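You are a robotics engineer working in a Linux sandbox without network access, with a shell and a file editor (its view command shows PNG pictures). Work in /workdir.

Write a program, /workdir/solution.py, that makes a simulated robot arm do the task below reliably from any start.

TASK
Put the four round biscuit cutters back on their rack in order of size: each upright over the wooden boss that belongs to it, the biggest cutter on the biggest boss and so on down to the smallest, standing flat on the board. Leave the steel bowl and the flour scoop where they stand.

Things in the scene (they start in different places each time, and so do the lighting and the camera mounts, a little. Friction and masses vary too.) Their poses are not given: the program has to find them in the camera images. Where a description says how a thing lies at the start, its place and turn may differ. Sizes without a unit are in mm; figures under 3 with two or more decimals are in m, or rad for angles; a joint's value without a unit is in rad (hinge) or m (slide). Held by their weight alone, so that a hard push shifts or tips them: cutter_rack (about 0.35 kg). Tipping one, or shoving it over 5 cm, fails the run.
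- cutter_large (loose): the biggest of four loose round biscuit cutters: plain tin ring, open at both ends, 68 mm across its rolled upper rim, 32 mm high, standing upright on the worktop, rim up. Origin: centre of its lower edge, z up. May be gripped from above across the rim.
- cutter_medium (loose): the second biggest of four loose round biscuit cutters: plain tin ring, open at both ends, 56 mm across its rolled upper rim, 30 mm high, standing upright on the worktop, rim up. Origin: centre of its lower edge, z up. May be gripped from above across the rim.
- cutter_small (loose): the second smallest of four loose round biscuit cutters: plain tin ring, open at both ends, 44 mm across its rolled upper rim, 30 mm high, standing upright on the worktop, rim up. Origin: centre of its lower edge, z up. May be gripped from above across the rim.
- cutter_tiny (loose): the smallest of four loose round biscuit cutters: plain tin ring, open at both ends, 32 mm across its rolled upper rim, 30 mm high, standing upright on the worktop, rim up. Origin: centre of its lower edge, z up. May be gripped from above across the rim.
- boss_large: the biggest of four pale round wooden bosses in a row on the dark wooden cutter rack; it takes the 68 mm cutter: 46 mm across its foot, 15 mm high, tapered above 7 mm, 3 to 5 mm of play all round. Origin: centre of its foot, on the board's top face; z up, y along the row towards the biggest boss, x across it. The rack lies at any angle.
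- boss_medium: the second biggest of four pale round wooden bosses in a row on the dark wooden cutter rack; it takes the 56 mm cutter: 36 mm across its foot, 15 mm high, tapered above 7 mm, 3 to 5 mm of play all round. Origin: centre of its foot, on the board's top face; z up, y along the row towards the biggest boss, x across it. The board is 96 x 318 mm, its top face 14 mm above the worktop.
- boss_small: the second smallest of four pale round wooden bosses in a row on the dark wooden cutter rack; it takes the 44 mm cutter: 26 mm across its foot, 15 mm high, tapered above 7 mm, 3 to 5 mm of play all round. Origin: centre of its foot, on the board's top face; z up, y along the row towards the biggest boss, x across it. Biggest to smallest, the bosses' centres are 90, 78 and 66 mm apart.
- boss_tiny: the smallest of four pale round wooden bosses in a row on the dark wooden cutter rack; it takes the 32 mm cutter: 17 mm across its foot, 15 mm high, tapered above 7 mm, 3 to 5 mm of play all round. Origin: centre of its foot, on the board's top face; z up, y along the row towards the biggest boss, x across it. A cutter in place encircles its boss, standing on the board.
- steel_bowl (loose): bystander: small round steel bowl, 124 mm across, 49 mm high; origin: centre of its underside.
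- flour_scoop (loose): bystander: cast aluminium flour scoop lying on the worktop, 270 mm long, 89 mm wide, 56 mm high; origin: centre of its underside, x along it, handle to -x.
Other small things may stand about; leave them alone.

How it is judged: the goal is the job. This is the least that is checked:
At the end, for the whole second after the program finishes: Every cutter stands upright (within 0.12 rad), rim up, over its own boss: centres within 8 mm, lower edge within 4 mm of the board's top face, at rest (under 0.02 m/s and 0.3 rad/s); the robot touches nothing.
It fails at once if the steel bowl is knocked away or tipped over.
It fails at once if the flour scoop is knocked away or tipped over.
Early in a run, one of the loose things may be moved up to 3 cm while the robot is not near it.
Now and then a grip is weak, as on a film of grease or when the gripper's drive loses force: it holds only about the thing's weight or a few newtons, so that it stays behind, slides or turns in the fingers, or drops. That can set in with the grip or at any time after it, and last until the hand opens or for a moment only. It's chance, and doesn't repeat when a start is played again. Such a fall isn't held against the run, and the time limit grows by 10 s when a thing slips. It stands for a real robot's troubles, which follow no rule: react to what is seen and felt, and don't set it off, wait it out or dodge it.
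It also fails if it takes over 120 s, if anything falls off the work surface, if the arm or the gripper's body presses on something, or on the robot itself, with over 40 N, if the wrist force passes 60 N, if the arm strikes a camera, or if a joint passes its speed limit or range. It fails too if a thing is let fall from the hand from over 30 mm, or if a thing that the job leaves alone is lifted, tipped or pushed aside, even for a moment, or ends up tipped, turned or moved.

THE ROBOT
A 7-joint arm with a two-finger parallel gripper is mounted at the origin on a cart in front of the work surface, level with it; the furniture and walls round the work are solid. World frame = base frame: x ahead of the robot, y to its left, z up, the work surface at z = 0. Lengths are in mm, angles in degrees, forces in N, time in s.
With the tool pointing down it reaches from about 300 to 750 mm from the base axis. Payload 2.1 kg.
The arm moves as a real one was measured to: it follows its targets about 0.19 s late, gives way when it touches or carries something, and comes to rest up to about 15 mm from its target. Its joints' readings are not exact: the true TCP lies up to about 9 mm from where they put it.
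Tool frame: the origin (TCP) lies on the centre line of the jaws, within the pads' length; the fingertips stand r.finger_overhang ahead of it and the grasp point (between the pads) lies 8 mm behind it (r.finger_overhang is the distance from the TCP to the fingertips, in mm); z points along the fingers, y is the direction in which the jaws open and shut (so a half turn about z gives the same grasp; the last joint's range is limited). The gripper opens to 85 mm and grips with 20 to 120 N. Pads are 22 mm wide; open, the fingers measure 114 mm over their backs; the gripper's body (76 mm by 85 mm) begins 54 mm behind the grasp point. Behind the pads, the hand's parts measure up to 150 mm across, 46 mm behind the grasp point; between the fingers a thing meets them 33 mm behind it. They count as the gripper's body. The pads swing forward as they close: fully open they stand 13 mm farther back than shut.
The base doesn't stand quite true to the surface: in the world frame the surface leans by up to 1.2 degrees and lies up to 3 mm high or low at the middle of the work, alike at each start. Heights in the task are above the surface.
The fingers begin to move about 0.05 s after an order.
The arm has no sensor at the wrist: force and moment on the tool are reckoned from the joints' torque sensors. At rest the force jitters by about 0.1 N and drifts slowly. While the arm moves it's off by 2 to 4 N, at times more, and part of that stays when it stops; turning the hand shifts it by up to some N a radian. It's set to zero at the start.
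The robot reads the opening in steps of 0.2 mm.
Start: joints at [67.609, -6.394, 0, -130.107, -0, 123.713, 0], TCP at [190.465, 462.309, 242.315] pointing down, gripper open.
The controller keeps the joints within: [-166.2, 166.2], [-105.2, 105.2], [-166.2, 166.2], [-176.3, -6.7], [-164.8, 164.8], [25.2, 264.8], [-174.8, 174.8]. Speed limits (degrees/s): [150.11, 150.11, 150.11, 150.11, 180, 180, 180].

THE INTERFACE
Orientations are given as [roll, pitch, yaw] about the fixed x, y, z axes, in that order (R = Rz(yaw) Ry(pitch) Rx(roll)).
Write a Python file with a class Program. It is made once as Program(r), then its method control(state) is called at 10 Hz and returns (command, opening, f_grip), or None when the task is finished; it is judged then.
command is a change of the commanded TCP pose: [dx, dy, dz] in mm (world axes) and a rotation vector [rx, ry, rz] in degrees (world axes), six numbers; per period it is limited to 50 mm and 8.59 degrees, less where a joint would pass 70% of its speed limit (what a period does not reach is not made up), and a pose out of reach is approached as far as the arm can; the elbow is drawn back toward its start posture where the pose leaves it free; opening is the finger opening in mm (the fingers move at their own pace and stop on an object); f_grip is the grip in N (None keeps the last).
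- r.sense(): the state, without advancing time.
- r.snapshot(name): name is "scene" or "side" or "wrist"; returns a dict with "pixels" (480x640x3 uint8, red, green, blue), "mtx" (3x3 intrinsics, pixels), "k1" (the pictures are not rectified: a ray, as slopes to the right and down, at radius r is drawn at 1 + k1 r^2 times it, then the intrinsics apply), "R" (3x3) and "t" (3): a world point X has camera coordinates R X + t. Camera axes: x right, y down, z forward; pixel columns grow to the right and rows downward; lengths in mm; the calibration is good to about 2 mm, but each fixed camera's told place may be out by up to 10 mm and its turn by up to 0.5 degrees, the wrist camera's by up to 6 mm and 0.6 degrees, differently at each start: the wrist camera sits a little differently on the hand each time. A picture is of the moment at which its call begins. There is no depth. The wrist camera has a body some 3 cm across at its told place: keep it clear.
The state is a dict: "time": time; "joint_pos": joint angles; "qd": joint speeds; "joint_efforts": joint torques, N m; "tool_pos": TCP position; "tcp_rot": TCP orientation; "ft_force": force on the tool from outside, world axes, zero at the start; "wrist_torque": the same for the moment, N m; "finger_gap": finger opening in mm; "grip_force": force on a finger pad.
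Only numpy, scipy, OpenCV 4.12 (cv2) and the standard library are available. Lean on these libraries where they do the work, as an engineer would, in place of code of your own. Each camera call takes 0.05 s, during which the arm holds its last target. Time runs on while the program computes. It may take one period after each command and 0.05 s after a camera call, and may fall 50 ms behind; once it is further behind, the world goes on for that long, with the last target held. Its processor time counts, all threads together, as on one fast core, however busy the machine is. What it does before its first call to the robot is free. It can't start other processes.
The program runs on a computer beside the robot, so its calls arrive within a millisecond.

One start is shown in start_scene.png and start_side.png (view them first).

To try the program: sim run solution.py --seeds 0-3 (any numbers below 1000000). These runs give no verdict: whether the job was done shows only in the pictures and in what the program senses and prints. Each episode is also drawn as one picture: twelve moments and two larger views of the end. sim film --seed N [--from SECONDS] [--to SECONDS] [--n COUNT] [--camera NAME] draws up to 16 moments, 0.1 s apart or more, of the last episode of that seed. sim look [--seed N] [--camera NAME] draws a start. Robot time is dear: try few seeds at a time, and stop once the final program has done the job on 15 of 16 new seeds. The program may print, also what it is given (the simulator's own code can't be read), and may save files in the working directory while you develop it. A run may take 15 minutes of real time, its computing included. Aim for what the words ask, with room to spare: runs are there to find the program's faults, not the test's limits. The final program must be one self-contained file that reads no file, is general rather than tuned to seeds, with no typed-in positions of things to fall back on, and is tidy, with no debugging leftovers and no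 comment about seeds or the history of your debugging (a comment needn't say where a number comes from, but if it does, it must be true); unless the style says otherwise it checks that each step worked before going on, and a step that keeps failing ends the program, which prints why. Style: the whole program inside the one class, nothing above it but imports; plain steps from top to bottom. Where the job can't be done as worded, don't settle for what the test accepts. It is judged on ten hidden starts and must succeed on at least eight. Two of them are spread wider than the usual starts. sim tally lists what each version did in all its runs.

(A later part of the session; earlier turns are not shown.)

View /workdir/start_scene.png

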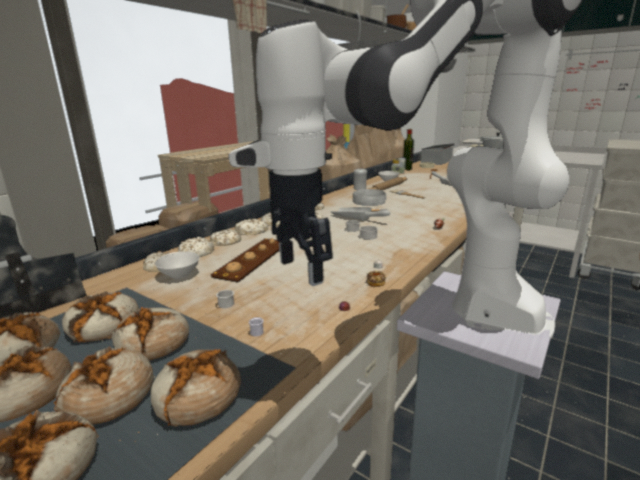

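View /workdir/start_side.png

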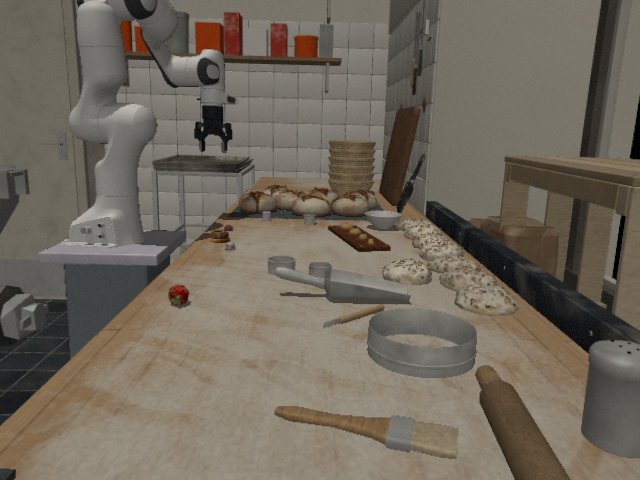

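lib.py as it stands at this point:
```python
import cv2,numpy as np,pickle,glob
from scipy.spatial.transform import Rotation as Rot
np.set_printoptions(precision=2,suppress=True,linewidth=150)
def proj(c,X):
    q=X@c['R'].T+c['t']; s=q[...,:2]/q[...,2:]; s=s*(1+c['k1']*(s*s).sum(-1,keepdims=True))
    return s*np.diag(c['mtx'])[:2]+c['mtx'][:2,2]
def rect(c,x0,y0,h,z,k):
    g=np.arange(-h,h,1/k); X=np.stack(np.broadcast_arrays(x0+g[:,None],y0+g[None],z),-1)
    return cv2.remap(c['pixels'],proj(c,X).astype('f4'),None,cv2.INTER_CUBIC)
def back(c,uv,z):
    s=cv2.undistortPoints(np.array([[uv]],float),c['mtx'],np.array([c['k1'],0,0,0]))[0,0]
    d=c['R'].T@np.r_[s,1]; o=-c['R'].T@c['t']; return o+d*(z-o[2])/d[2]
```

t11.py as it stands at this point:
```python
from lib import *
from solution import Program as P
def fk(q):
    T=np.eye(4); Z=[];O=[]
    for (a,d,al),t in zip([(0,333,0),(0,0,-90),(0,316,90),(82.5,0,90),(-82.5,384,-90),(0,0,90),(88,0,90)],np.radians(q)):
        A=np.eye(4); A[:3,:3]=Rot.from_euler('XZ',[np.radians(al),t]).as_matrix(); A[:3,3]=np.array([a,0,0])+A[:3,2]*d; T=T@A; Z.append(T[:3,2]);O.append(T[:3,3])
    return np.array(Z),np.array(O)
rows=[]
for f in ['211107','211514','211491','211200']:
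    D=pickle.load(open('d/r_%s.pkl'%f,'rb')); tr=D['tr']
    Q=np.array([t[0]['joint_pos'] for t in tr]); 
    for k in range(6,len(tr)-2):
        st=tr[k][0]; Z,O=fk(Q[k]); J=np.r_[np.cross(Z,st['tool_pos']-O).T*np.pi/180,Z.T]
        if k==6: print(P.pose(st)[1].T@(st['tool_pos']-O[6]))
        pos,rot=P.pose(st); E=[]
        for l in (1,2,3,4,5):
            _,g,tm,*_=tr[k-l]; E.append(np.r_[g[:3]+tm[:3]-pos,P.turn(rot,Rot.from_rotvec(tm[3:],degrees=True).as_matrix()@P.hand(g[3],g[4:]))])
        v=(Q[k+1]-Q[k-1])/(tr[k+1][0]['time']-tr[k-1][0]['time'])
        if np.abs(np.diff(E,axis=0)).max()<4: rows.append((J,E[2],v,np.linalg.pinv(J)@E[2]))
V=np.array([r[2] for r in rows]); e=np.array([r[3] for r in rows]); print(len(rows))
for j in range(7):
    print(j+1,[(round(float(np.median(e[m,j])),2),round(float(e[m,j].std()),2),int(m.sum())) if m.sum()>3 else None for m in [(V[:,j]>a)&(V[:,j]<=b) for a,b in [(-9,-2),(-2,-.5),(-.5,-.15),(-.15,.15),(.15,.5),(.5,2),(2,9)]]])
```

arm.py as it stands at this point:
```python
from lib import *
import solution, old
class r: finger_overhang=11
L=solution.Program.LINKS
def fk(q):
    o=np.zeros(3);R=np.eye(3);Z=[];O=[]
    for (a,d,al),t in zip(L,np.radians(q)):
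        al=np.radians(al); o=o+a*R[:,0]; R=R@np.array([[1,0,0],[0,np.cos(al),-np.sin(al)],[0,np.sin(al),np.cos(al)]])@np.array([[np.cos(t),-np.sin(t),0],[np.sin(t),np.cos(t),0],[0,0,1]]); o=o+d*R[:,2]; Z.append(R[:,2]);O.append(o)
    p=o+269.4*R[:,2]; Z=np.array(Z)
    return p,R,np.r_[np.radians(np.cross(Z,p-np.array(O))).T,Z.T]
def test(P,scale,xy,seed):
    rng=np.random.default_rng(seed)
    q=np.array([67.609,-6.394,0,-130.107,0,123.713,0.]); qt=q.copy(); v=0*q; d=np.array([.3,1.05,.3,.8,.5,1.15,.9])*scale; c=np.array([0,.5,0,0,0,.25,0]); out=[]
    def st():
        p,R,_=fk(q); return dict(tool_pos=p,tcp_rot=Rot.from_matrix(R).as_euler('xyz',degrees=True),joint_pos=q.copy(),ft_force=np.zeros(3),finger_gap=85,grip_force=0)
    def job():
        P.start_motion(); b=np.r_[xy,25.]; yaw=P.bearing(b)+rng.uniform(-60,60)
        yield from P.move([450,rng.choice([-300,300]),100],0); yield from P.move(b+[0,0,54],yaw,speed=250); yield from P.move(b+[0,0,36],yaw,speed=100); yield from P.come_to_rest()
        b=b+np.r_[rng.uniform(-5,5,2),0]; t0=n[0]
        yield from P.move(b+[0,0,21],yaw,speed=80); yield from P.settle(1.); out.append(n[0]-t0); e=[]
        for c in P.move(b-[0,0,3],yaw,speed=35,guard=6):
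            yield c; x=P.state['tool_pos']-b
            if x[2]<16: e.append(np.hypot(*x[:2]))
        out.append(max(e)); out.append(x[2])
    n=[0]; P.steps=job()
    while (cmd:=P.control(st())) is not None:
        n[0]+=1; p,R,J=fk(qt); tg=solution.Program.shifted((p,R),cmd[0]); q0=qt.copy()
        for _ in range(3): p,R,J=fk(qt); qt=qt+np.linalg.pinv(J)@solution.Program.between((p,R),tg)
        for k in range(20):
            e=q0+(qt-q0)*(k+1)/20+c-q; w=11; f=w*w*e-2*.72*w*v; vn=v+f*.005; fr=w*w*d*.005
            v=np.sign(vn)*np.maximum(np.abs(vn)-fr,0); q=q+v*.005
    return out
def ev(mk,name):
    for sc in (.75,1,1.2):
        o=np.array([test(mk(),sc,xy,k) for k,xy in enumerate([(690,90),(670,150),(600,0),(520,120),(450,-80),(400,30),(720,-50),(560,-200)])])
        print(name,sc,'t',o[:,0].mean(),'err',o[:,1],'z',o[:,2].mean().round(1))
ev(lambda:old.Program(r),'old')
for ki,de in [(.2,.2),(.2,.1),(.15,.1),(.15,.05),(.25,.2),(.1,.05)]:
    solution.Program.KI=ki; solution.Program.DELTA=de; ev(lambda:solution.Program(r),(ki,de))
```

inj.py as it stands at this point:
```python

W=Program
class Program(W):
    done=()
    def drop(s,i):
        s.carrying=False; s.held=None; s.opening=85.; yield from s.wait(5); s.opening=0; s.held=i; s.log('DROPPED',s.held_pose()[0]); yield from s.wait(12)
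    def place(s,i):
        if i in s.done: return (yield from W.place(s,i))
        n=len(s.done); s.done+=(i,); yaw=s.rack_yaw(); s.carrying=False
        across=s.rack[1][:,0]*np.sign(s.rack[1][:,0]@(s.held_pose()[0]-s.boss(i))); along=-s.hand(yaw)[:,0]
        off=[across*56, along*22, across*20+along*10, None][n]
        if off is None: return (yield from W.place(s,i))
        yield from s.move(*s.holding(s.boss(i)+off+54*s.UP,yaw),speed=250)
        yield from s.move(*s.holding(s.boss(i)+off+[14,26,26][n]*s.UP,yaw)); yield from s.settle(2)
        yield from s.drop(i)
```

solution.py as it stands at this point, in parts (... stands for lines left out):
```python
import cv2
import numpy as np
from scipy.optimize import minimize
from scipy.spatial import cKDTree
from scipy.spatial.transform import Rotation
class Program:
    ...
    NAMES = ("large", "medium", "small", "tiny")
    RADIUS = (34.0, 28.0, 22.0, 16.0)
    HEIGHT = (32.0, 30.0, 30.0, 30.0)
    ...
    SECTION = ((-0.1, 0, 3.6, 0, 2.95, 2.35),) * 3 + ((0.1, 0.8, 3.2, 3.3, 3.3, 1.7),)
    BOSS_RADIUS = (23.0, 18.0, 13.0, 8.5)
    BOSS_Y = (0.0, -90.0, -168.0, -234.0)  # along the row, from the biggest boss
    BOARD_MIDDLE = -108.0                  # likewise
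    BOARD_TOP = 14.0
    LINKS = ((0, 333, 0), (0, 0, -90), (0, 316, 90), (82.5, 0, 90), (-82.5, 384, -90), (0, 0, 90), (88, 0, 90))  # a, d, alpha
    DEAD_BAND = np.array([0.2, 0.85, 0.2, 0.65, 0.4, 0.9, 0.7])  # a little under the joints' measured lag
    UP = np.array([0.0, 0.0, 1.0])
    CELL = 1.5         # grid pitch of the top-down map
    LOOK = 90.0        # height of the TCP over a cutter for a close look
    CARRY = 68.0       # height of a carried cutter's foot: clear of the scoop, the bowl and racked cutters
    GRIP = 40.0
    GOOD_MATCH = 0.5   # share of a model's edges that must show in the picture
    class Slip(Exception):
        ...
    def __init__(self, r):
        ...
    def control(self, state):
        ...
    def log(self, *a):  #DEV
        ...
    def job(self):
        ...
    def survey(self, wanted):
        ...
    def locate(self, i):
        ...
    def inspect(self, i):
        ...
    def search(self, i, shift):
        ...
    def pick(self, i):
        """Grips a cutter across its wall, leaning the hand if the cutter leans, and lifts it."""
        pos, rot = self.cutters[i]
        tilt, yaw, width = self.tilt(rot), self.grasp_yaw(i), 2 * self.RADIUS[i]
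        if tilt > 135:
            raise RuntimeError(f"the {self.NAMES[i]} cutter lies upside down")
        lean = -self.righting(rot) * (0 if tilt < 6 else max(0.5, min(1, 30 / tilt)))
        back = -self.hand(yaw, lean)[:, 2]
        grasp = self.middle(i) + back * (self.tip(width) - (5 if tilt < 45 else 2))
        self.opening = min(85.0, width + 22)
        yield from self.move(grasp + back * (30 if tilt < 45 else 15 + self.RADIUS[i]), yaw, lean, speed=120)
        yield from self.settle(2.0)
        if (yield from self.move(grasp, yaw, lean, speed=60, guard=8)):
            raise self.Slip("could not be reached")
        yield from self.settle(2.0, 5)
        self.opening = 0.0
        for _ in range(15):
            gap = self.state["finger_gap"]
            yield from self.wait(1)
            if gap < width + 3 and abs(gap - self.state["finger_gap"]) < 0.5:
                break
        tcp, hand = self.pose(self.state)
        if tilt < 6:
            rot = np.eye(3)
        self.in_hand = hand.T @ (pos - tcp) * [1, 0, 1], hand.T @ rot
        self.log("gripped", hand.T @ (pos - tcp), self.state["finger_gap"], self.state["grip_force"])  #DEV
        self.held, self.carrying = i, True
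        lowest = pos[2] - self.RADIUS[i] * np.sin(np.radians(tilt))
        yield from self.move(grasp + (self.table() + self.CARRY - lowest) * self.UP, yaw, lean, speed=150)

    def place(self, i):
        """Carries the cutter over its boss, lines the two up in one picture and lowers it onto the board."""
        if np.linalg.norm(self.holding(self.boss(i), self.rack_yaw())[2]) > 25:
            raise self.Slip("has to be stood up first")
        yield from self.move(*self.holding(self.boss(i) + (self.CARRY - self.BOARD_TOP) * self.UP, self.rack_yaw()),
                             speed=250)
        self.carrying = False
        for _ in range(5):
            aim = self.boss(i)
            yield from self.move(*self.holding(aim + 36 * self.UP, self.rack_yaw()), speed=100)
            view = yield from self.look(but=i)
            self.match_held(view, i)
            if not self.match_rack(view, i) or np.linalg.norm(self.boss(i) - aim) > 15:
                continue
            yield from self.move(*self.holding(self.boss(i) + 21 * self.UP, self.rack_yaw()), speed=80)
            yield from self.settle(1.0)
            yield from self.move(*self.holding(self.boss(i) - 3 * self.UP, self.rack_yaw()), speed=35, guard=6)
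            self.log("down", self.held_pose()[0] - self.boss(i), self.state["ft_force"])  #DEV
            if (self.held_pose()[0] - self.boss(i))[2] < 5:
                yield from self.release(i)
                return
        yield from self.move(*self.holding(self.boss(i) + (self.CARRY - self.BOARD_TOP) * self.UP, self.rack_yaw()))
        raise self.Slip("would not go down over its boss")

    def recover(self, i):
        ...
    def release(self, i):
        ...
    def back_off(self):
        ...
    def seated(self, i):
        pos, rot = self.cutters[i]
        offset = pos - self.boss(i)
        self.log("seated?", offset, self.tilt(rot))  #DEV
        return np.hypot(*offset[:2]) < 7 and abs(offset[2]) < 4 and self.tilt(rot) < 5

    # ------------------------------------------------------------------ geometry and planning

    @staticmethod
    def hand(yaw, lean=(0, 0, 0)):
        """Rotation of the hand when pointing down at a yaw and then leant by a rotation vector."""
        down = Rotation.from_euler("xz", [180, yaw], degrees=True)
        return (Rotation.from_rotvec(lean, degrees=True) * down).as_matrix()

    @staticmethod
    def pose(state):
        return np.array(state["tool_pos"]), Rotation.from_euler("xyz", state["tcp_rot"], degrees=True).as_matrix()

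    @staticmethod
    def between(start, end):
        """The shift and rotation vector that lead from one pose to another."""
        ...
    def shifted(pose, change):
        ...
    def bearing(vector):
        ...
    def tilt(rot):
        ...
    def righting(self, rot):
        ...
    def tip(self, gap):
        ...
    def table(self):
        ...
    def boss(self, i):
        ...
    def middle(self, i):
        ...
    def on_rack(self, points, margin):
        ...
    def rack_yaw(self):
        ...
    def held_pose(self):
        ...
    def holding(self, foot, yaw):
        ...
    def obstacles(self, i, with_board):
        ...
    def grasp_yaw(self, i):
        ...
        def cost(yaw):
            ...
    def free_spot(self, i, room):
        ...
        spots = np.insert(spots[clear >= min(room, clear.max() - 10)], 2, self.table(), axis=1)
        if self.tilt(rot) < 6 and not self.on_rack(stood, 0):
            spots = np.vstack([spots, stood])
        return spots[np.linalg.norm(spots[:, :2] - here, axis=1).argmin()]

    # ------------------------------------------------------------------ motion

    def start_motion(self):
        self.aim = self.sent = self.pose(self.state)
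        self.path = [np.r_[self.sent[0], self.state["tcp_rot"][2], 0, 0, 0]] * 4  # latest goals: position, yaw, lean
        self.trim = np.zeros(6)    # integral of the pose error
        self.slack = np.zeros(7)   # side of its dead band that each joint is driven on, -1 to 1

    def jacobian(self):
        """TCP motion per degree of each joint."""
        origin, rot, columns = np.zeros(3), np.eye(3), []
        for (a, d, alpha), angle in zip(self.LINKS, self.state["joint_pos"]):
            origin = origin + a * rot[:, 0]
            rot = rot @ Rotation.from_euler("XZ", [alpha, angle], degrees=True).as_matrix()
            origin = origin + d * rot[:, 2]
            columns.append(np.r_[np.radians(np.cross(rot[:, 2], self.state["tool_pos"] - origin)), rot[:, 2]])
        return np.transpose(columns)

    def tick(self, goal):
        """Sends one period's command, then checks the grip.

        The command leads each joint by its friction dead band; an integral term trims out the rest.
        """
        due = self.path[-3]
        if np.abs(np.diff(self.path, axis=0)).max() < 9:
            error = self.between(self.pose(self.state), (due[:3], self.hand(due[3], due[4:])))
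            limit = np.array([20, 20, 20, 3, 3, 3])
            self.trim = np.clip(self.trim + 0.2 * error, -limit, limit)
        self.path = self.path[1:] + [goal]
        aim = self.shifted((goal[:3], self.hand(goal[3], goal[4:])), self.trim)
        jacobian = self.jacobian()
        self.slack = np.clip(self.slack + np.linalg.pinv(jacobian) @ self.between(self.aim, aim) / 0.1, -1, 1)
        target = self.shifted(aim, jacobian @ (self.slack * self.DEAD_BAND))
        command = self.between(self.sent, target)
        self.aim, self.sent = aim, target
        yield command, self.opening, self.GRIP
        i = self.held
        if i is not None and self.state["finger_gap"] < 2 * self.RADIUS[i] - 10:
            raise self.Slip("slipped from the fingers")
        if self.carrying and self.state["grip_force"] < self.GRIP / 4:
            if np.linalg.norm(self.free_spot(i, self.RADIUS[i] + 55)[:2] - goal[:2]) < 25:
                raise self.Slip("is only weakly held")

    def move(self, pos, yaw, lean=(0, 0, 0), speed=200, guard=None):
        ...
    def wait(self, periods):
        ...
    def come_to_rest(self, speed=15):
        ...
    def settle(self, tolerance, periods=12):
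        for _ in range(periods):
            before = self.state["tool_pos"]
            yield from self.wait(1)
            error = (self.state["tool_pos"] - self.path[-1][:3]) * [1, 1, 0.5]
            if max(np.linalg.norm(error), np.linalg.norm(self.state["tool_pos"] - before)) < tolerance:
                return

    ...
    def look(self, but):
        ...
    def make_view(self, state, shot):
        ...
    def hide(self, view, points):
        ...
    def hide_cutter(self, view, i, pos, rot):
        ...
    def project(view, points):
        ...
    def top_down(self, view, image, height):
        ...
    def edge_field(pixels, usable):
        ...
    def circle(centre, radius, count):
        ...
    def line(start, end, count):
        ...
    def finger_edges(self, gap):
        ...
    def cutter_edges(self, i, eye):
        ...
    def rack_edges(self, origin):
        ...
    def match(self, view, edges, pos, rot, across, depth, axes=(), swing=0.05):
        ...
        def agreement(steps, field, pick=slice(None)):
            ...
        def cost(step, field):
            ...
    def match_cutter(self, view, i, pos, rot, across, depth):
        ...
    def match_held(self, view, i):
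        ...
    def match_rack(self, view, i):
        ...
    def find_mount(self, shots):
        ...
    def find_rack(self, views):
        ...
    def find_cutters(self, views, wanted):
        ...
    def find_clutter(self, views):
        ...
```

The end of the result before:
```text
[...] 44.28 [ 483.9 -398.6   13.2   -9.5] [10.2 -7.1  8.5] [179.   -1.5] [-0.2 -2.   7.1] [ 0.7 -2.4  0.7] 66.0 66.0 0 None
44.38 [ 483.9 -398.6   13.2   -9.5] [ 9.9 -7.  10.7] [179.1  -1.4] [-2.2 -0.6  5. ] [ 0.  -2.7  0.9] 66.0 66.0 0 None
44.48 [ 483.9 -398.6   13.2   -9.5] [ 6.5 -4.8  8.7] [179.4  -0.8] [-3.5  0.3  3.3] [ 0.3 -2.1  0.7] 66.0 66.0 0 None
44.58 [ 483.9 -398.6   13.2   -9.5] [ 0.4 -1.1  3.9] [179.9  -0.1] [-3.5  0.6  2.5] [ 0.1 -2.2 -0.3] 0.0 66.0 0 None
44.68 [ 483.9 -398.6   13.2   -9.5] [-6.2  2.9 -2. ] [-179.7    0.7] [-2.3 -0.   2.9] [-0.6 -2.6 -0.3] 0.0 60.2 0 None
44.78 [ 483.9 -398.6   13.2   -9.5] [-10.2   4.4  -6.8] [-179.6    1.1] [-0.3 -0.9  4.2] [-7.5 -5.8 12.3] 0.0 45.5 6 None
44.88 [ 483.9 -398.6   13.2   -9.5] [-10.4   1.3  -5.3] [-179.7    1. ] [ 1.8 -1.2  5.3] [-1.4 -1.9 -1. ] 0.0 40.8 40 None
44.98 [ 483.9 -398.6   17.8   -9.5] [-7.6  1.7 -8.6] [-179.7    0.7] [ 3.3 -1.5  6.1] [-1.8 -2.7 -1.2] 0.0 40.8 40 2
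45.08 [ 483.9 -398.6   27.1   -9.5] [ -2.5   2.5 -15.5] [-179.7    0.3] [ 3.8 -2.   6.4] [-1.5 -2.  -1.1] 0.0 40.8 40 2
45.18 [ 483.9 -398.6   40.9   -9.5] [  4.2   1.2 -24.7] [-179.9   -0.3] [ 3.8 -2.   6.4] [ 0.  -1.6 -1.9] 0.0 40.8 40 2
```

```bash
cd /workdir; cat > idn.py <<'E'
from lib import *
src=open('arm.py').read(); exec(src[:src.index('def test')])
P=solution.Program(r); runs=[]
for f,ff in [('215913',1),('211514',0),('211107',0)]:
    tr=pickle.load(open('d/r_%s.pkl'%f,'rb'))['tr'][:520]; T=[];QT=[];Q=[]; aim=P.pose(tr[0][0]); sl=np.zeros(7)
    for st,g,tm,*_ in tr:
        a=P.shifted((g[:3],P.hand(g[3],g[4:])),tm); q=st['joint_pos']; J=fk(q)[2]
        sl=np.clip(sl+np.linalg.pinv(J)@P.between(aim,a)/.1,-1,1); aim=a; tg=P.shifted(a,J@(sl*P.DEAD_BAND)*ff)
        T.append(st['time']);Q.append(q);QT.append(tg)
    Q=np.array(Q); qt=[]
    for k,tg in enumerate(QT):
        x=Q[min(k+3,len(Q)-1)].copy()
        for _ in range(3): p,R,J=fk(x); x=x+np.linalg.pinv(J)@P.between((p,R),tg)
        qt.append(x)
    runs.append((np.array(T),Q,np.array(qt)))
def sim(X):
    w,z,d,sg,c,lag=np.moveaxis(X,-1,0); tot=0
    for T,Q,QT in runs:
        k0=int(np.searchsorted(T,11)); q=Q[k0]+0*w; v=0*q; F=0*q; u=q.copy()
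        for k in range(k0,len(T)-1):
            n=min(int(round((T[k+1]-T[k])/.0125)),24)
            for m in range(n):
                tg=QT[k-1]+(QT[k]-QT[k-1])*np.clip((m+1-(n-8))/8,0,1); u=u+(tg-u)*np.minimum(.0125/lag,1)
                v=v+.0125*(w*w*(u+c-q-d*F)-2*z*w*v); dq=v*.0125; s=np.sign(dq); F=s+(F-s)*np.exp(-np.abs(dq)/sg); q=q+dq
            slow=np.abs(QT[k]-QT[k-4]).max()<6
            if slow: tot=tot+np.minimum((q-Q[k+1])**2,1)
    return tot
rng=np.random.default_rng(0); lo=np.array([5,.3,.05,.03,-.8,.0125]); hi=np.array([25,1.6,2,1.5,.8,.15])
X=rng.uniform(lo,hi,(300,7,6))
for it in range(22):
    e=np.nan_to_num(sim(X),nan=1e9); o=np.argsort(e,0)[:40]; El=np.take_along_axis(X,o[...,None],0)
    X=np.clip(np.stack([rng.multivariate_normal(El[:,j].mean(0),1.4*np.cov(El[:,j].T),300) for j in range(7)],1),lo,hi)
print(El[0].round(3).tolist()); print(El[0],np.sqrt(e.min(0)/900)); np.save('arm.npy',El[0])
E
python3 idn.py 2>&1 | tail -9
```

```text
[[9.785, 0.436, 0.251, 0.078, -0.029, 0.132], [9.918, 0.522, 0.853, 0.117, 0.428, 0.126], [8.372, 0.496, 0.153, 0.03, 0.009, 0.114], [6.678, 1.117, 0.504, 0.031, -0.16, 0.044], [9.63, 1.478, 0.725, 0.752, -0.116, 0.035], [9.096, 0.629, 1.295, 0.03, 0.462, 0.071], [6.264, 0.673, 1.113, 0.25, 0.086, 0.013]]
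[[ 9.79  0.44  0.25  0.08 -0.03  0.13]
 [ 9.92  0.52  0.85  0.12  0.43  0.13]
 [ 8.37  0.5   0.15  0.03  0.01  0.11]
 [ 6.68  1.12  0.5   0.03 -0.16  0.04]
 [ 9.63  1.48  0.72  0.75 -0.12  0.03]
 [ 9.1   0.63  1.3   0.03  0.46  0.07]
 [ 6.26  0.67  1.11  0.25  0.09  0.01]] [0.32 0.38 0.34 0.49 0.37 0.33 0.35]
```

```bash
cd /workdir; python3 - <<'E'
s=open('arm.py').read()
s=s[:s.index("ev(lambda:old")]
a=s.index("        for k in range(20):"); b=s.index("    return out")
s=s[:a]+'''        for m in range(8):
            u=u+(q0+(qt-q0)*(m+1)/8-u)*np.minimum(.0125/lag,1); v=v+.0125*(w*w*(u+c-q-d*F)-2*z*w*v); dq=v*.0125; s=np.sign(dq); F=s+(F-s)*np.exp(-np.abs(dq)/sg); q=q+dq
'''+s[b:]
s=s.replace("d=np.array([.3,1.05,.3,.8,.5,1.15,.9])*scale; c=np.array([0,.5,0,0,0,.25,0])","w,z,d,sg,c,lag=np.load('arm.npy').T; d=d*scale; d[3]*=1.3; u=q.copy(); F=0*q")
s+='''
class V(solution.Program):
    def tick(self,goal):
        due=self.path[-3]; pose=lambda g:(g[:3],self.hand(g[3],g[4:]))
        if np.abs(np.diff(self.path,axis=0)).max()<9:
            e=self.between(self.pose(self.state),pose(due)); self.trim=self.trim+self.ki*e*[1,1,self.kz,1,1,1]
        else: self.trim=self.trim*self.dec
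        J=self.jacobian(); self.slack=np.clip(self.slack+np.linalg.pinv(J)@self.between(pose(self.path[-1]),pose(goal))/self.de,-1,1)
        self.path=self.path[1:]+[goal]
        t=self.shifted(pose(goal),self.trim+J@(self.slack*self.DEAD_BAND*self.g)); c=self.between(self.sent,t); self.sent=t
        yield c,85,40
def mk(**k):
    p=V(r); p.__dict__.update(k); return p
if __name__=='__main__':
  ev(lambda:old.Program(r),'old'); ev(lambda:solution.Program(r),'osc')
  for k in [dict(ki=.25,kz=1,dec=.8,de=.2,g=.9),dict(ki=.2,kz=1,dec=.8,de=.2,g=.6),dict(ki=.2,kz=1,dec=1,de=.5,g=.9),dict(ki=.25,kz=.3,dec=.8,de=.2,g=0),dict(ki=.25,kz=.3,dec=1,de=.5,g=.7)]: print(k); ev(lambda:mk(**k),'')
'''
open('arm.py','w').write(s)
E
python3 arm.py
```

```text
old 0.75 t 15.0 err [5.18 4.51 3.88 1.99 2.83 1.9  3.77 2.97] z -4.6
old 1 t 17.0 err [6.1  5.08 3.82 2.5  2.44 2.23 4.5  3.82] z -5.0
old 1.2 t 17.0 err [6.6  5.97 3.52 1.96 2.66 2.88 5.28 2.78] z -5.3
osc 0.75 t 13.25 err [0.34 0.71 1.02 1.07 1.4  1.8  1.98 0.72] z -3.7
osc 1 t 13.75 err [2.21 1.32 1.14 1.46 1.45 1.59 1.48 0.67] z -3.8
osc 1.2 t 15.125 err [2.94 2.65 1.55 1.87 1.44 1.82 2.57 0.72] z -4.2
{'ki': 0.25, 'kz': 1, 'dec': 0.8, 'de': 0.2, 'g': 0.9}
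 0.75 t 15.375 err [5.9  6.03 3.47 1.88 3.27 7.04 6.51 3.36] z -2.1
 1 t 15.5 err [6.77 6.4  3.17 1.52 3.33 7.74 6.64 2.98] z -2.1
 1.2 t 15.875 err [6.35 5.8  3.03 1.37 3.23 8.09 6.09 2.64] z -2.4
{'ki': 0.2, 'kz': 1, 'dec': 0.8, 'de': 0.2, 'g': 0.6}
 0.75 t 14.0 err [4.66 4.11 1.54 1.18 2.8  5.24 4.13 2.55] z -3.4
 1 t 15.0 err [4.99 4.48 1.11 1.61 2.64 5.22 4.38 2.19] z -4.1
 1.2 t 16.5 err [5.38 5.1  0.98 1.57 2.11 4.73 4.61 2.25] z -4.6
{'ki': 0.2, 'kz': 1, 'dec': 1, 'de': 0.5, 'g': 0.9}
 0.75 t 14.375 err [5.62 4.72 1.47 1.17 3.85 4.68 4.15 2.49] z -3.6
 1 t 15.0 err [5.85 5.23 1.55 2.28 4.19 5.02 4.69 2.67] z -4.3
 1.2 t 14.75 err [6.08 5.87 1.17 1.35 3.34 5.14 5.51 2.32] z -4.9
{'ki': 0.25, 'kz': 0.3, 'dec': 0.8, 'de': 0.2, 'g': 0}
 0.75 t 16.25 err [1.04 1.62 4.28 1.52 2.53 2.   2.25 7.55] z -3.1
 1 t 17.0 err [1.28 1.92 3.77 1.21 2.37 2.33 2.83 4.69] z -2.6
 1.2 t 17.0 err [4.19 2.49 8.89 1.79 2.59 2.42 2.6  5.59] z -2.8
{'ki': 0.25, 'kz': 0.3, 'dec': 1, 'de': 0.5, 'g': 0.7}
 0.75 t 16.0 err [3.03 2.66 5.47 2.88 3.95 4.08 3.26 6.03] z -1.9
 1 t 16.0 err [5.63 4.74 5.76 2.47 4.92 4.55 3.94 8.47] z -0.7
 1.2 t 16.375 err [6.07 5.15 4.05 1.21 3.2  4.71 5.31 7.59] z -0.3
```

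```bash
cd /workdir; cat > ex4.py <<'E'

B=Program
class Program(B):
    def tick(self,goal):
        due=self.path[-3]; pose=lambda g:(g[:3],self.hand(g[3],g[4:]))
        if np.abs(np.diff(self.path,axis=0)).max()<9:
            e=self.between(self.pose(self.state),pose(due)); self.trim=self.trim+self.ki*e*[1,1,self.kz,1,1,1]
        else: self.trim=self.trim*.8
        self.path=self.path[1:]+[goal]
        aim=self.shifted(pose(goal),self.trim); J=self.jacobian()
        self.slack=np.clip(self.slack+np.linalg.pinv(J)@self.between(self.aim,aim)/self.de,-1,1); self.aim=aim
        t=self.shifted(aim,J@(self.slack*self.DEAD_BAND*self.g)); c=self.between(self.sent,t); self.sent=t
        yield c,85,40
        self.E.append(self.state['tool_pos']-self.b)
    def job(s):
        s.start_motion(); s.E=[]; s.b=0
        for name,k in [('A',dict(ki=.25,kz=.3,g=0,de=1)),('B',dict(ki=.2,kz=.4,g=.45,de=.3)),('C',dict(ki=.15,kz=.4,g=.65,de=.3)),('D',dict(ki=.3,kz=.15,g=.3,de=.3))]:
            s.__dict__.update(k)
            for xy,fr,off in [((690,95),(560,270),(-6,1)),((600,-30),(500,-200),(3,4)),((450,100),(560,-100),(-3,-3)),((670,145),(560,-50),(4,-3))]:
                b=np.r_[xy,110.]; yaw=10
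                yield from s.move([*fr,170],0,speed=400)
                yield from s.move(b+[0,0,54],yaw,speed=250); yield from s.move(b+[0,0,36],yaw,speed=100); yield from s.come_to_rest()
                s.b=b=b+[*off,0]; s.E=[]
                yield from s.move(b+[0,0,30],yaw,speed=40)
                yield from s.move(b-[0,0,3],yaw,speed=22,guard=60)
                E=np.array(s.E); print(name,xy,round(s.state['time']),np.hypot(*E[:,:2].T)[4::2].round(1),'z',E[4::4,2].round(0),E[-1,2].round(1))
E
cat solution.py ex4.py > dev.py; sim run dev.py --seeds 3
```

```text
seed 3: ran (84.0 s)
  peaks (forces smoothed over 0.04 s; joint_speed as a share of its limit): {'wrist_N': 3.13, 'joint_speed': 0.31}
  printed:
    A (690, 95) 6 [6.2 2.6 1.1 1.6 1.3 1.3 1.9 2.7 2.6 2.8] z [33. 24. 15.  9.  3.] -1.6
    A (600, -30) 11 [4.9 5.  4.6 1.8 0.9 2.4 3.3 3.  1.6 0.5] z [33. 26. 18.  9.  0.] -2.7
    A (450, 100) 16 [1.7 1.  0.9 0.9 1.  1.  1.1 1.2 1.3 1. ] z [34. 27. 17.  8. -0.] -3.2
    A (670, 145) 21 [1.5 1.6 2.5 3.6 2.6 0.1 2.2 3.3 3.  1.8] z [32. 26. 18.  9.  0.] -2.8
    B (690, 95) 26 [6.5 5.4 2.1 0.7 2.  4.6 5.1 3.2 1.5 0.8] z [34. 28. 18.  4. -3.] -3.7
    B (600, -30) 32 [5.4 4.2 2.2 0.6 0.2 0.9 1.  0.6 0.2 0.3] z [33. 25. 14.  6. -2.] -4.0
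    B (450, 100) 36 [1.5 0.5 0.6 0.9 1.  1.  1.  1.  1.  0.8] z [31. 25. 16.  8. -1.] -3.5
    B (670, 145) 42 [1.3 1.  1.5 2.8 4.2 2.9 0.6 1.6 2.2 2.5] z [31. 25. 15.  6. -2.] -3.0
    C (690, 95) 47 [6.  5.7 3.5 1.  3.1 5.5 4.8 3.2 1.9 1.1] z [34. 28. 16.  1. -5.] -6.6
    C (600, -30) 52 [4.5 4.1 2.8 1.6 1.1 1.  0.8 0.6 0.5 0.3] z [33. 25. 13.  4. -4.] -5.3
    C (450, 100) 57 [0.7 0.4 0.7 0.9 0.7 0.7 0.7 0.7 0.6 0.6] z [30. 24. 15.  7. -1.] -4.0
    C (670, 145) 62 [1.2 1.4 2.5 3.1 2.8 1.6 0.6 0.5 0.5 0.8] z [32. 24. 12.  4. -4.] -5.1
    D (690, 95) 67 [7.1 4.4 1.8 1.  0.7 2.8 5.1 4.  3.1 4.1] z [32. 24. 14.  5.  2.] -2.5
    D (600, -30) 73 [6.  4.  1.2 1.2 2.4 2.  0.9 0.9 1.1 1. ] z [31. 24. 15.  7. -1.] -3.8
    D (450, 100) 78 [2.7 1.7 1.2 0.9 1.  1.3 0.9 0.2 0.4 0.4] z [32. 25. 16.  8. -1.] -3.8
    D (670, 145) 83 [2.7 3.4 4.2 2.5 0.3 2.  2.7 2.5 1.3 0.7] z [31. 24. 15.  7. -2.] -3.3
seed 3 drawn, picture: /workdir/pics/film_23_3.png
1 run
```

```bash
cd /workdir; python3 - <<'E'
s=open('solution.py').read()
a=s.index("    def start_motion"); b=s.index("        i = self.held\n")
s=s[:a]+'''    def start_motion(self):
        self.sent = self.pose(self.state)
        self.path = [np.r_[self.sent[0], self.state["tcp_rot"][2], 0, 0, 0]] * 4  # latest goals: position, yaw, lean
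        self.trim = np.zeros(6)

    def tick(self, goal):
        """Sends one period's command, then checks the grip.

        In slow motion an integral term trims out joint friction. It is gentle in z, so that a descent
        does not reverse the joints and throw the hand sideways.
        """
        if np.abs(np.diff(self.path, axis=0)).max() < 9:
            due = self.path[-3]
            error = self.between(self.pose(self.state), (due[:3], self.hand(due[3], due[4:])))
            limit = np.array([20, 20, 20, 3, 3, 3])
            self.trim = np.clip(self.trim + error * [0.25, 0.25, 0.08, 0.25, 0.25, 0.25], -limit, limit)
        else:
            self.trim *= 0.8
        self.path = self.path[1:] + [goal]
        target = (goal[:3] + self.trim[:3],
                  Rotation.from_rotvec(self.trim[3:], degrees=True).as_matrix() @ self.hand(goal[3], goal[4:]))
        command, self.sent = self.between(self.sent, target), target
        yield command, self.opening, self.GRIP
'''+s[b:]
a=s.index("    @staticmethod\n    def shifted"); b=s.index("    @staticmethod\n    def bearing"); s=s[:a]+s[b:]
a=s.index("    LINKS ="); b=s.index("    UP = np"); s=s[:a]+s[b:]
s=s.replace('''self.boss(i) + 21 * self.UP, self.rack_yaw()), speed=80)
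            yield from self.settle(1.0)
''','''self.boss(i) + 30 * self.UP, self.rack_yaw()), speed=30)
''').replace("speed=35, guard=6","speed=22, guard=6")
s=s.replace("* [1, 1, 0.5]","* [1, 1, 0.3]").replace("lean, speed=60, guard=8","lean, speed=35, guard=8")
open('solution.py','w').write(s)
s=open('inj.py').read()
s=s.replace("yield from s.wait(5); s.opening=0; s.held=i; s.log('DROPPED',s.held_pose()[0]); yield from s.wait(12)","yield from s.wait(4); s.log('DROPPED',s.held_pose()[0]); p=s.path[-1]; yield from s.move(p[:3]+[0,0,40],p[3],p[4:]); s.opening=0; s.held=i; yield from s.wait(12)")
s=s.replace("across*56, along*22, across*20+along*10, None","across*47, along*22, across*14+along*8, None")
open('inj.py','w').write(s)
E
cat solution.py wrap.py inj.py > dev2.py; sim run dev2.py --seeds 5-6 | grep -v -e flip -e found
```

```text
seed 5: ran (80.31 s, 2.46 s of it while the program computed)
  peaks (forces smoothed over 0.04 s; joint_speed as a share of its limit): {'wrist_N': 7.24, 'joint_speed': 0.54}
  printed:
    7.2 mount 0.81 [-1.3 -0.9  3.4]
    7.2 rack0 0.69 [567.8 118.7  13.4]
    10.8 look 0 0.77 [ 448.9 -329.9   -3.2] [-0.6  6.1 -1. ] 0.99 33.22
    13.9 gripped [-1.2 -2.7 15.3] 65.62 44.38
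    18.4 DROPPED [684.9  96.4  28.8]
    The large cutter slipped from the fingers; trying again.
    22.1 look 0 0.77 [692.6  73.8   4.2] [ -1.3 -23.2   4.8] 13.39 -57.04
    22.1 rack 0.76 [668.5 146.1  10.9] [-4.6  3.6 -2.5]
    23.7 look 0 0.8 [692.1  74.3   3.4] [-0.5  0.5 -0.9] 13.44 -74.22
    23.7 rack 0.78 [668.1 146.5  10.1] [-0.4  0.5 -0.9]
    23.7 seated? [ 24.  -72.2  -6.7] 13.44
    28.1 gripped [ 0.1  1.4 16.1] 65.2 44.59
    31.1 held 0.85 [-0.6  0.2 16.9] 1.24
    31.1 rack 0.78 [668.  146.4  10.2] [-0.  -0.2  0.2]
    33.6 down [ 0.5  0.1 -0.5] [ 3.  -0.8  1. ]
    35.5 look 0 0.85 [669.2 145.1  11. ] [ 0.7 -1.5  1.3] 0.33 13.2
    35.5 rack 0.81 [668.5 145.4  10.9] [ 0.5 -1.   0.7]
    35.5 seated? [ 0.7 -0.4  0.1] 0.33
    37.2 look 1 0.77 [ 496.1 -243.9   -3.3] [3.5 6.8 3.1] 0.82 13.03
    40.3 gripped [-2.2 -1.1 16.1] 53.41 41.95
    44.2 DROPPED [560.6 119.9  38.1]
    The medium cutter slipped from the fingers; trying again.
    46.8 look 1 0.86 [565.1 120.9  20.3] [-2.6  1.2  9.4] 18.84 13.24
    46.8 rack 0.84 [580.6 126.6  11.2] [-0.3  1.8  0.3]
    46.8 seated? [-15.5  -5.7   9.1] 18.84
    49.7 gripped [-3.9  0.9 16.7] 53.41 41.83
    51.6 held 0.84 [-3.1 -0.9 16.7] 2.29
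    51.6 rack 0.74 [580.2 126.6  12.1] [-0.4 -0.   0.8]
    54.1 down [-1.  -0.1  1.2] [ 0.9 -1.1  3.2]
    56.3 look 1 0.87 [580.8 125.5  12.3] [ 1.6 -1.  -0.9] 0.17 13.32
    56.3 rack 0.82 [580.6 126.1  11.2] [ 0.4 -0.5 -0.8]
    56.3 seated? [ 0.2 -0.7  1.1] 0.17
    57.7 look 2 0.83 [398.5 301.    1.8] [-7.3  3.8  1.9] 0.26 6.21
    60.9 gripped [-1.5  1.1 17.7] 41.61 40.49
    64.2 DROPPED [495.  120.2  38.5]
    The small cutter slipped from the fingers; trying again.
    66.9 look 2 0.85 [506.6 110.5  13. ] [  7.7 -12.3   1.8] 0.37 13.28
    66.9 rack 0.82 [504.5 109.8  12.8] [-0.2  1.6  1.5]
    66.9 seated? [2.1 0.7 0.3] 0.37
    68.7 look 3 0.8 [645.8 299.2  -2.7] [-1.8  3.3  4.3] 0.6 14.55
    71.6 gripped [-0.2 -0.3 19.5] 28.36 39.39
    74.5 held 0.69 [-0.4 -0.1 19. ] 0.84
    74.5 rack 0.7 [439.5  96.4  14.2] [-0.7  1.8  1.5]
    77.0 down [ 1.2  0.2 -0.8] [ 2.2 -0.8  1.4]
    78.9 look 3 0.82 [441.7  95.6  12.8] [ 0.9 -0.9 -0.6] 0.61 13.42
    78.9 rack 0.63 [440.2  95.8  13.7] [ 0.7 -0.5 -0.6]
    78.9 seated? [ 1.4 -0.2 -0.9] 0.61
    All four cutters are on their bosses.
    d/r_225648.pkl
seed 6: ran (99.63 s, 3.63 s of it while the program computed)
  peaks (forces smoothed over 0.04 s; joint_speed as a share of its limit): {'wrist_N': 7.03, 'joint_speed': 0.67}
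  printed:
    7.2 mount 0.8 [ 2.9 -1.2 -3.6]
    7.2 rack0 0.67 [559.9 -15.4  12.4]
    10.7 look 0 0.81 [ 513.2 -398.9   -4.3] [1.1 6.2 0.5] 0.93 46.65
    13.4 gripped [-0.3 -0.2 15.6] 65.62 44.34
    17.8 DROPPED [671.   27.1  27.7]
    The large cutter slipped from the fingers; trying again.
    21.5 look 0 0.54 [692.7   7.9  28.3] [ 12.7 -18.5  29.9] 166.59 -27.78
    21.5 rack 0.75 [632.1  65.   10.7] [-4.5  4.3 -1.8]
    23.0 look 0 0.75 [682.4  15.7   3.4] [-10.3   7.9 -24.9] 14.39 -44.14
    23.0 rack 0.77 [631.3  65.3   9.8] [-0.8  0.3 -0.8]
    24.1 look 0 0.75 [683.1  15.4   4.2] [ 0.7 -0.4  0.7] 14.32 -38.9
    24.1 rack 0.77 [632.1  65.   10.4] [ 0.8 -0.3  0.6]
    24.1 seated? [ 51.1 -49.7  -6.2] 14.32
    27.5 gripped [-1.1  1.8 13.5] 65.62 44.37
    30.6 held 0.87 [-3.1  0.1 15. ] 1.06
    30.6 rack 0.81 [632.7  66.   10.1] [ 0.6  1.  -0.3]
    33.1 down [1.  0.3 1.3] [-0.3  0.3  4.8]
    35.0 look 0 0.87 [634.8  65.2  11. ] [ 1.2 -1.1 -0.4] 0.34 45.26
    35.0 rack 0.81 [633.3  64.8  10.9] [ 0.6 -1.2  0.9]
    35.0 seated? [1.5 0.4 0.1] 0.34
    36.7 look 1 0.78 [ 436.  -263.5   -2.4] [2.8 7.5 2.3] 0.73 42.97
    39.8 gripped [-1.3 -1.8 15.7] 53.61 41.98
    43.4 DROPPED [555.5 -14.6  38.2]
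    The medium cutter slipped from the fingers; trying again.
    46.0 look 1 0.88 [557.8 -11.6  19.7] [-4.2  4.9  8.8] 18.54 45.16
    46.0 rack 0.83 [568.5   2.2  10.5] [-1.4  1.2 -0.4]
    46.0 seated? [-10.6 -13.8   9.2] 18.54
    49.6 gripped [-2.6 -1.5 15.7] 53.41 41.87
    51.9 held 0.87 [-2.8 -2.1 17.9] 4.92
    51.9 rack 0.77 [568.2   2.5  11.7] [-0.2  0.3  1.2]
    54.4 down [-0.2 -0.2  0.7] [-0.8 -0.4 -0.5]
    56.2 look 1 0.88 [569.3   0.9  11.9] [ 1.3 -1.5 -0.5] 0.25 45.25
    56.2 rack 0.85 [568.7   1.8  10.8] [ 0.5 -0.7 -0.9]
    56.2 seated? [ 0.6 -0.9  1.2] 0.25
    57.9 look 2 0.8 [640.  224.7  -2.5] [-4.9  3.3 -1.7] 0.24 28.95
    60.9 gripped [-1.2 -0.2 19.2] 41.61 40.58
    64.5 DROPPED [498.1 -49.3  36.8]
    The small cutter slipped from the fingers; trying again.
    67.2 look 2 0.49 [504.7 -31.8  -1.7] [  2.5  16.7 -12.4] 17.92 45.19
    68.4 look 2 0.38 [498.2 -28.6 -16.6] [ -4.   19.9 -27.4] 10.29 45.19
    69.5 look 2 0.75 [494.3 -45.2  37.3] [-7.9  3.3 26.6] 164.01 45.19
    69.5 rack 0.77 [513.4 -52.3  13. ] [-0.3  1.3  2.3]
    71.2 search 2 0.85 [503.2 -51.4  19.2] 23.8 [(0.85, 24), (0.85, 24), (0.83, 23), (0.78, 11), (0.71, 167), (0.71, 6)]
    73.7 look 2 0.87 [502.5 -49.9  20.2] [-0.7  1.5  1. ] 23.67 45.33
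    73.7 rack 0.8 [512.9 -52.5  12.1] [-0.5 -0.2 -0.9]
    73.7 seated? [-10.5   2.6   8.1] 23.67
    77.9 gripped [-3.5  0.8 17.1] 41.81 40.28
    80.4 held 0.47 [-2.1 -3.  19.2] 3.86
    80.4 rack 0.77 [512.4 -52.6  12.5] [-0.6 -0.1  0.4]
    82.9 down [ 0.9 -0.5 -1.2] [0.3 0.2 0.7]
    85.2 look 2 0.87 [513.6 -54.9  12.2] [ 0.3 -1.9  0.9] 0.44 45.3
    85.2 rack 0.82 [512.8 -52.8  11.7] [ 0.4 -0.3 -0.8]
    85.2 seated? [ 0.9 -2.1  0.5] 0.44
    87.3 look 3 0.8 [350.5 255.6   1.7] [-1.9  5.7 10.9] 0.19 105.34
    90.3 gripped [-0.5 -1.5 19.9] 27.94 39.48
    93.9 held 0.62 [-0.1 -0.2 19.5] 0.19
    93.9 rack 0.81 [465.2 -98.5  12.6] [-1.   1.2  0.9]
    96.1 down [-2.   0.7 -0.5] [-0.3  1.1  7.4]
    98.2 look 3 0.85 [464.9 -99.2  11.8] [ 1.6 -1.4 -0.3] 1.02 45.29
    98.2 rack 0.6 [465.7 -98.5  12.2] [ 0.5 -0.  -0.4]
    98.2 seated? [-0.9 -0.7 -0.4] 1.02
    All four cutters are on their bosses.
    d/r_226363.pkl
seed 5 drawn, picture: /workdir/pics/film_25_5.png
seed 6 drawn, picture: /workdir/pics/film_25_6.png
2 run
```

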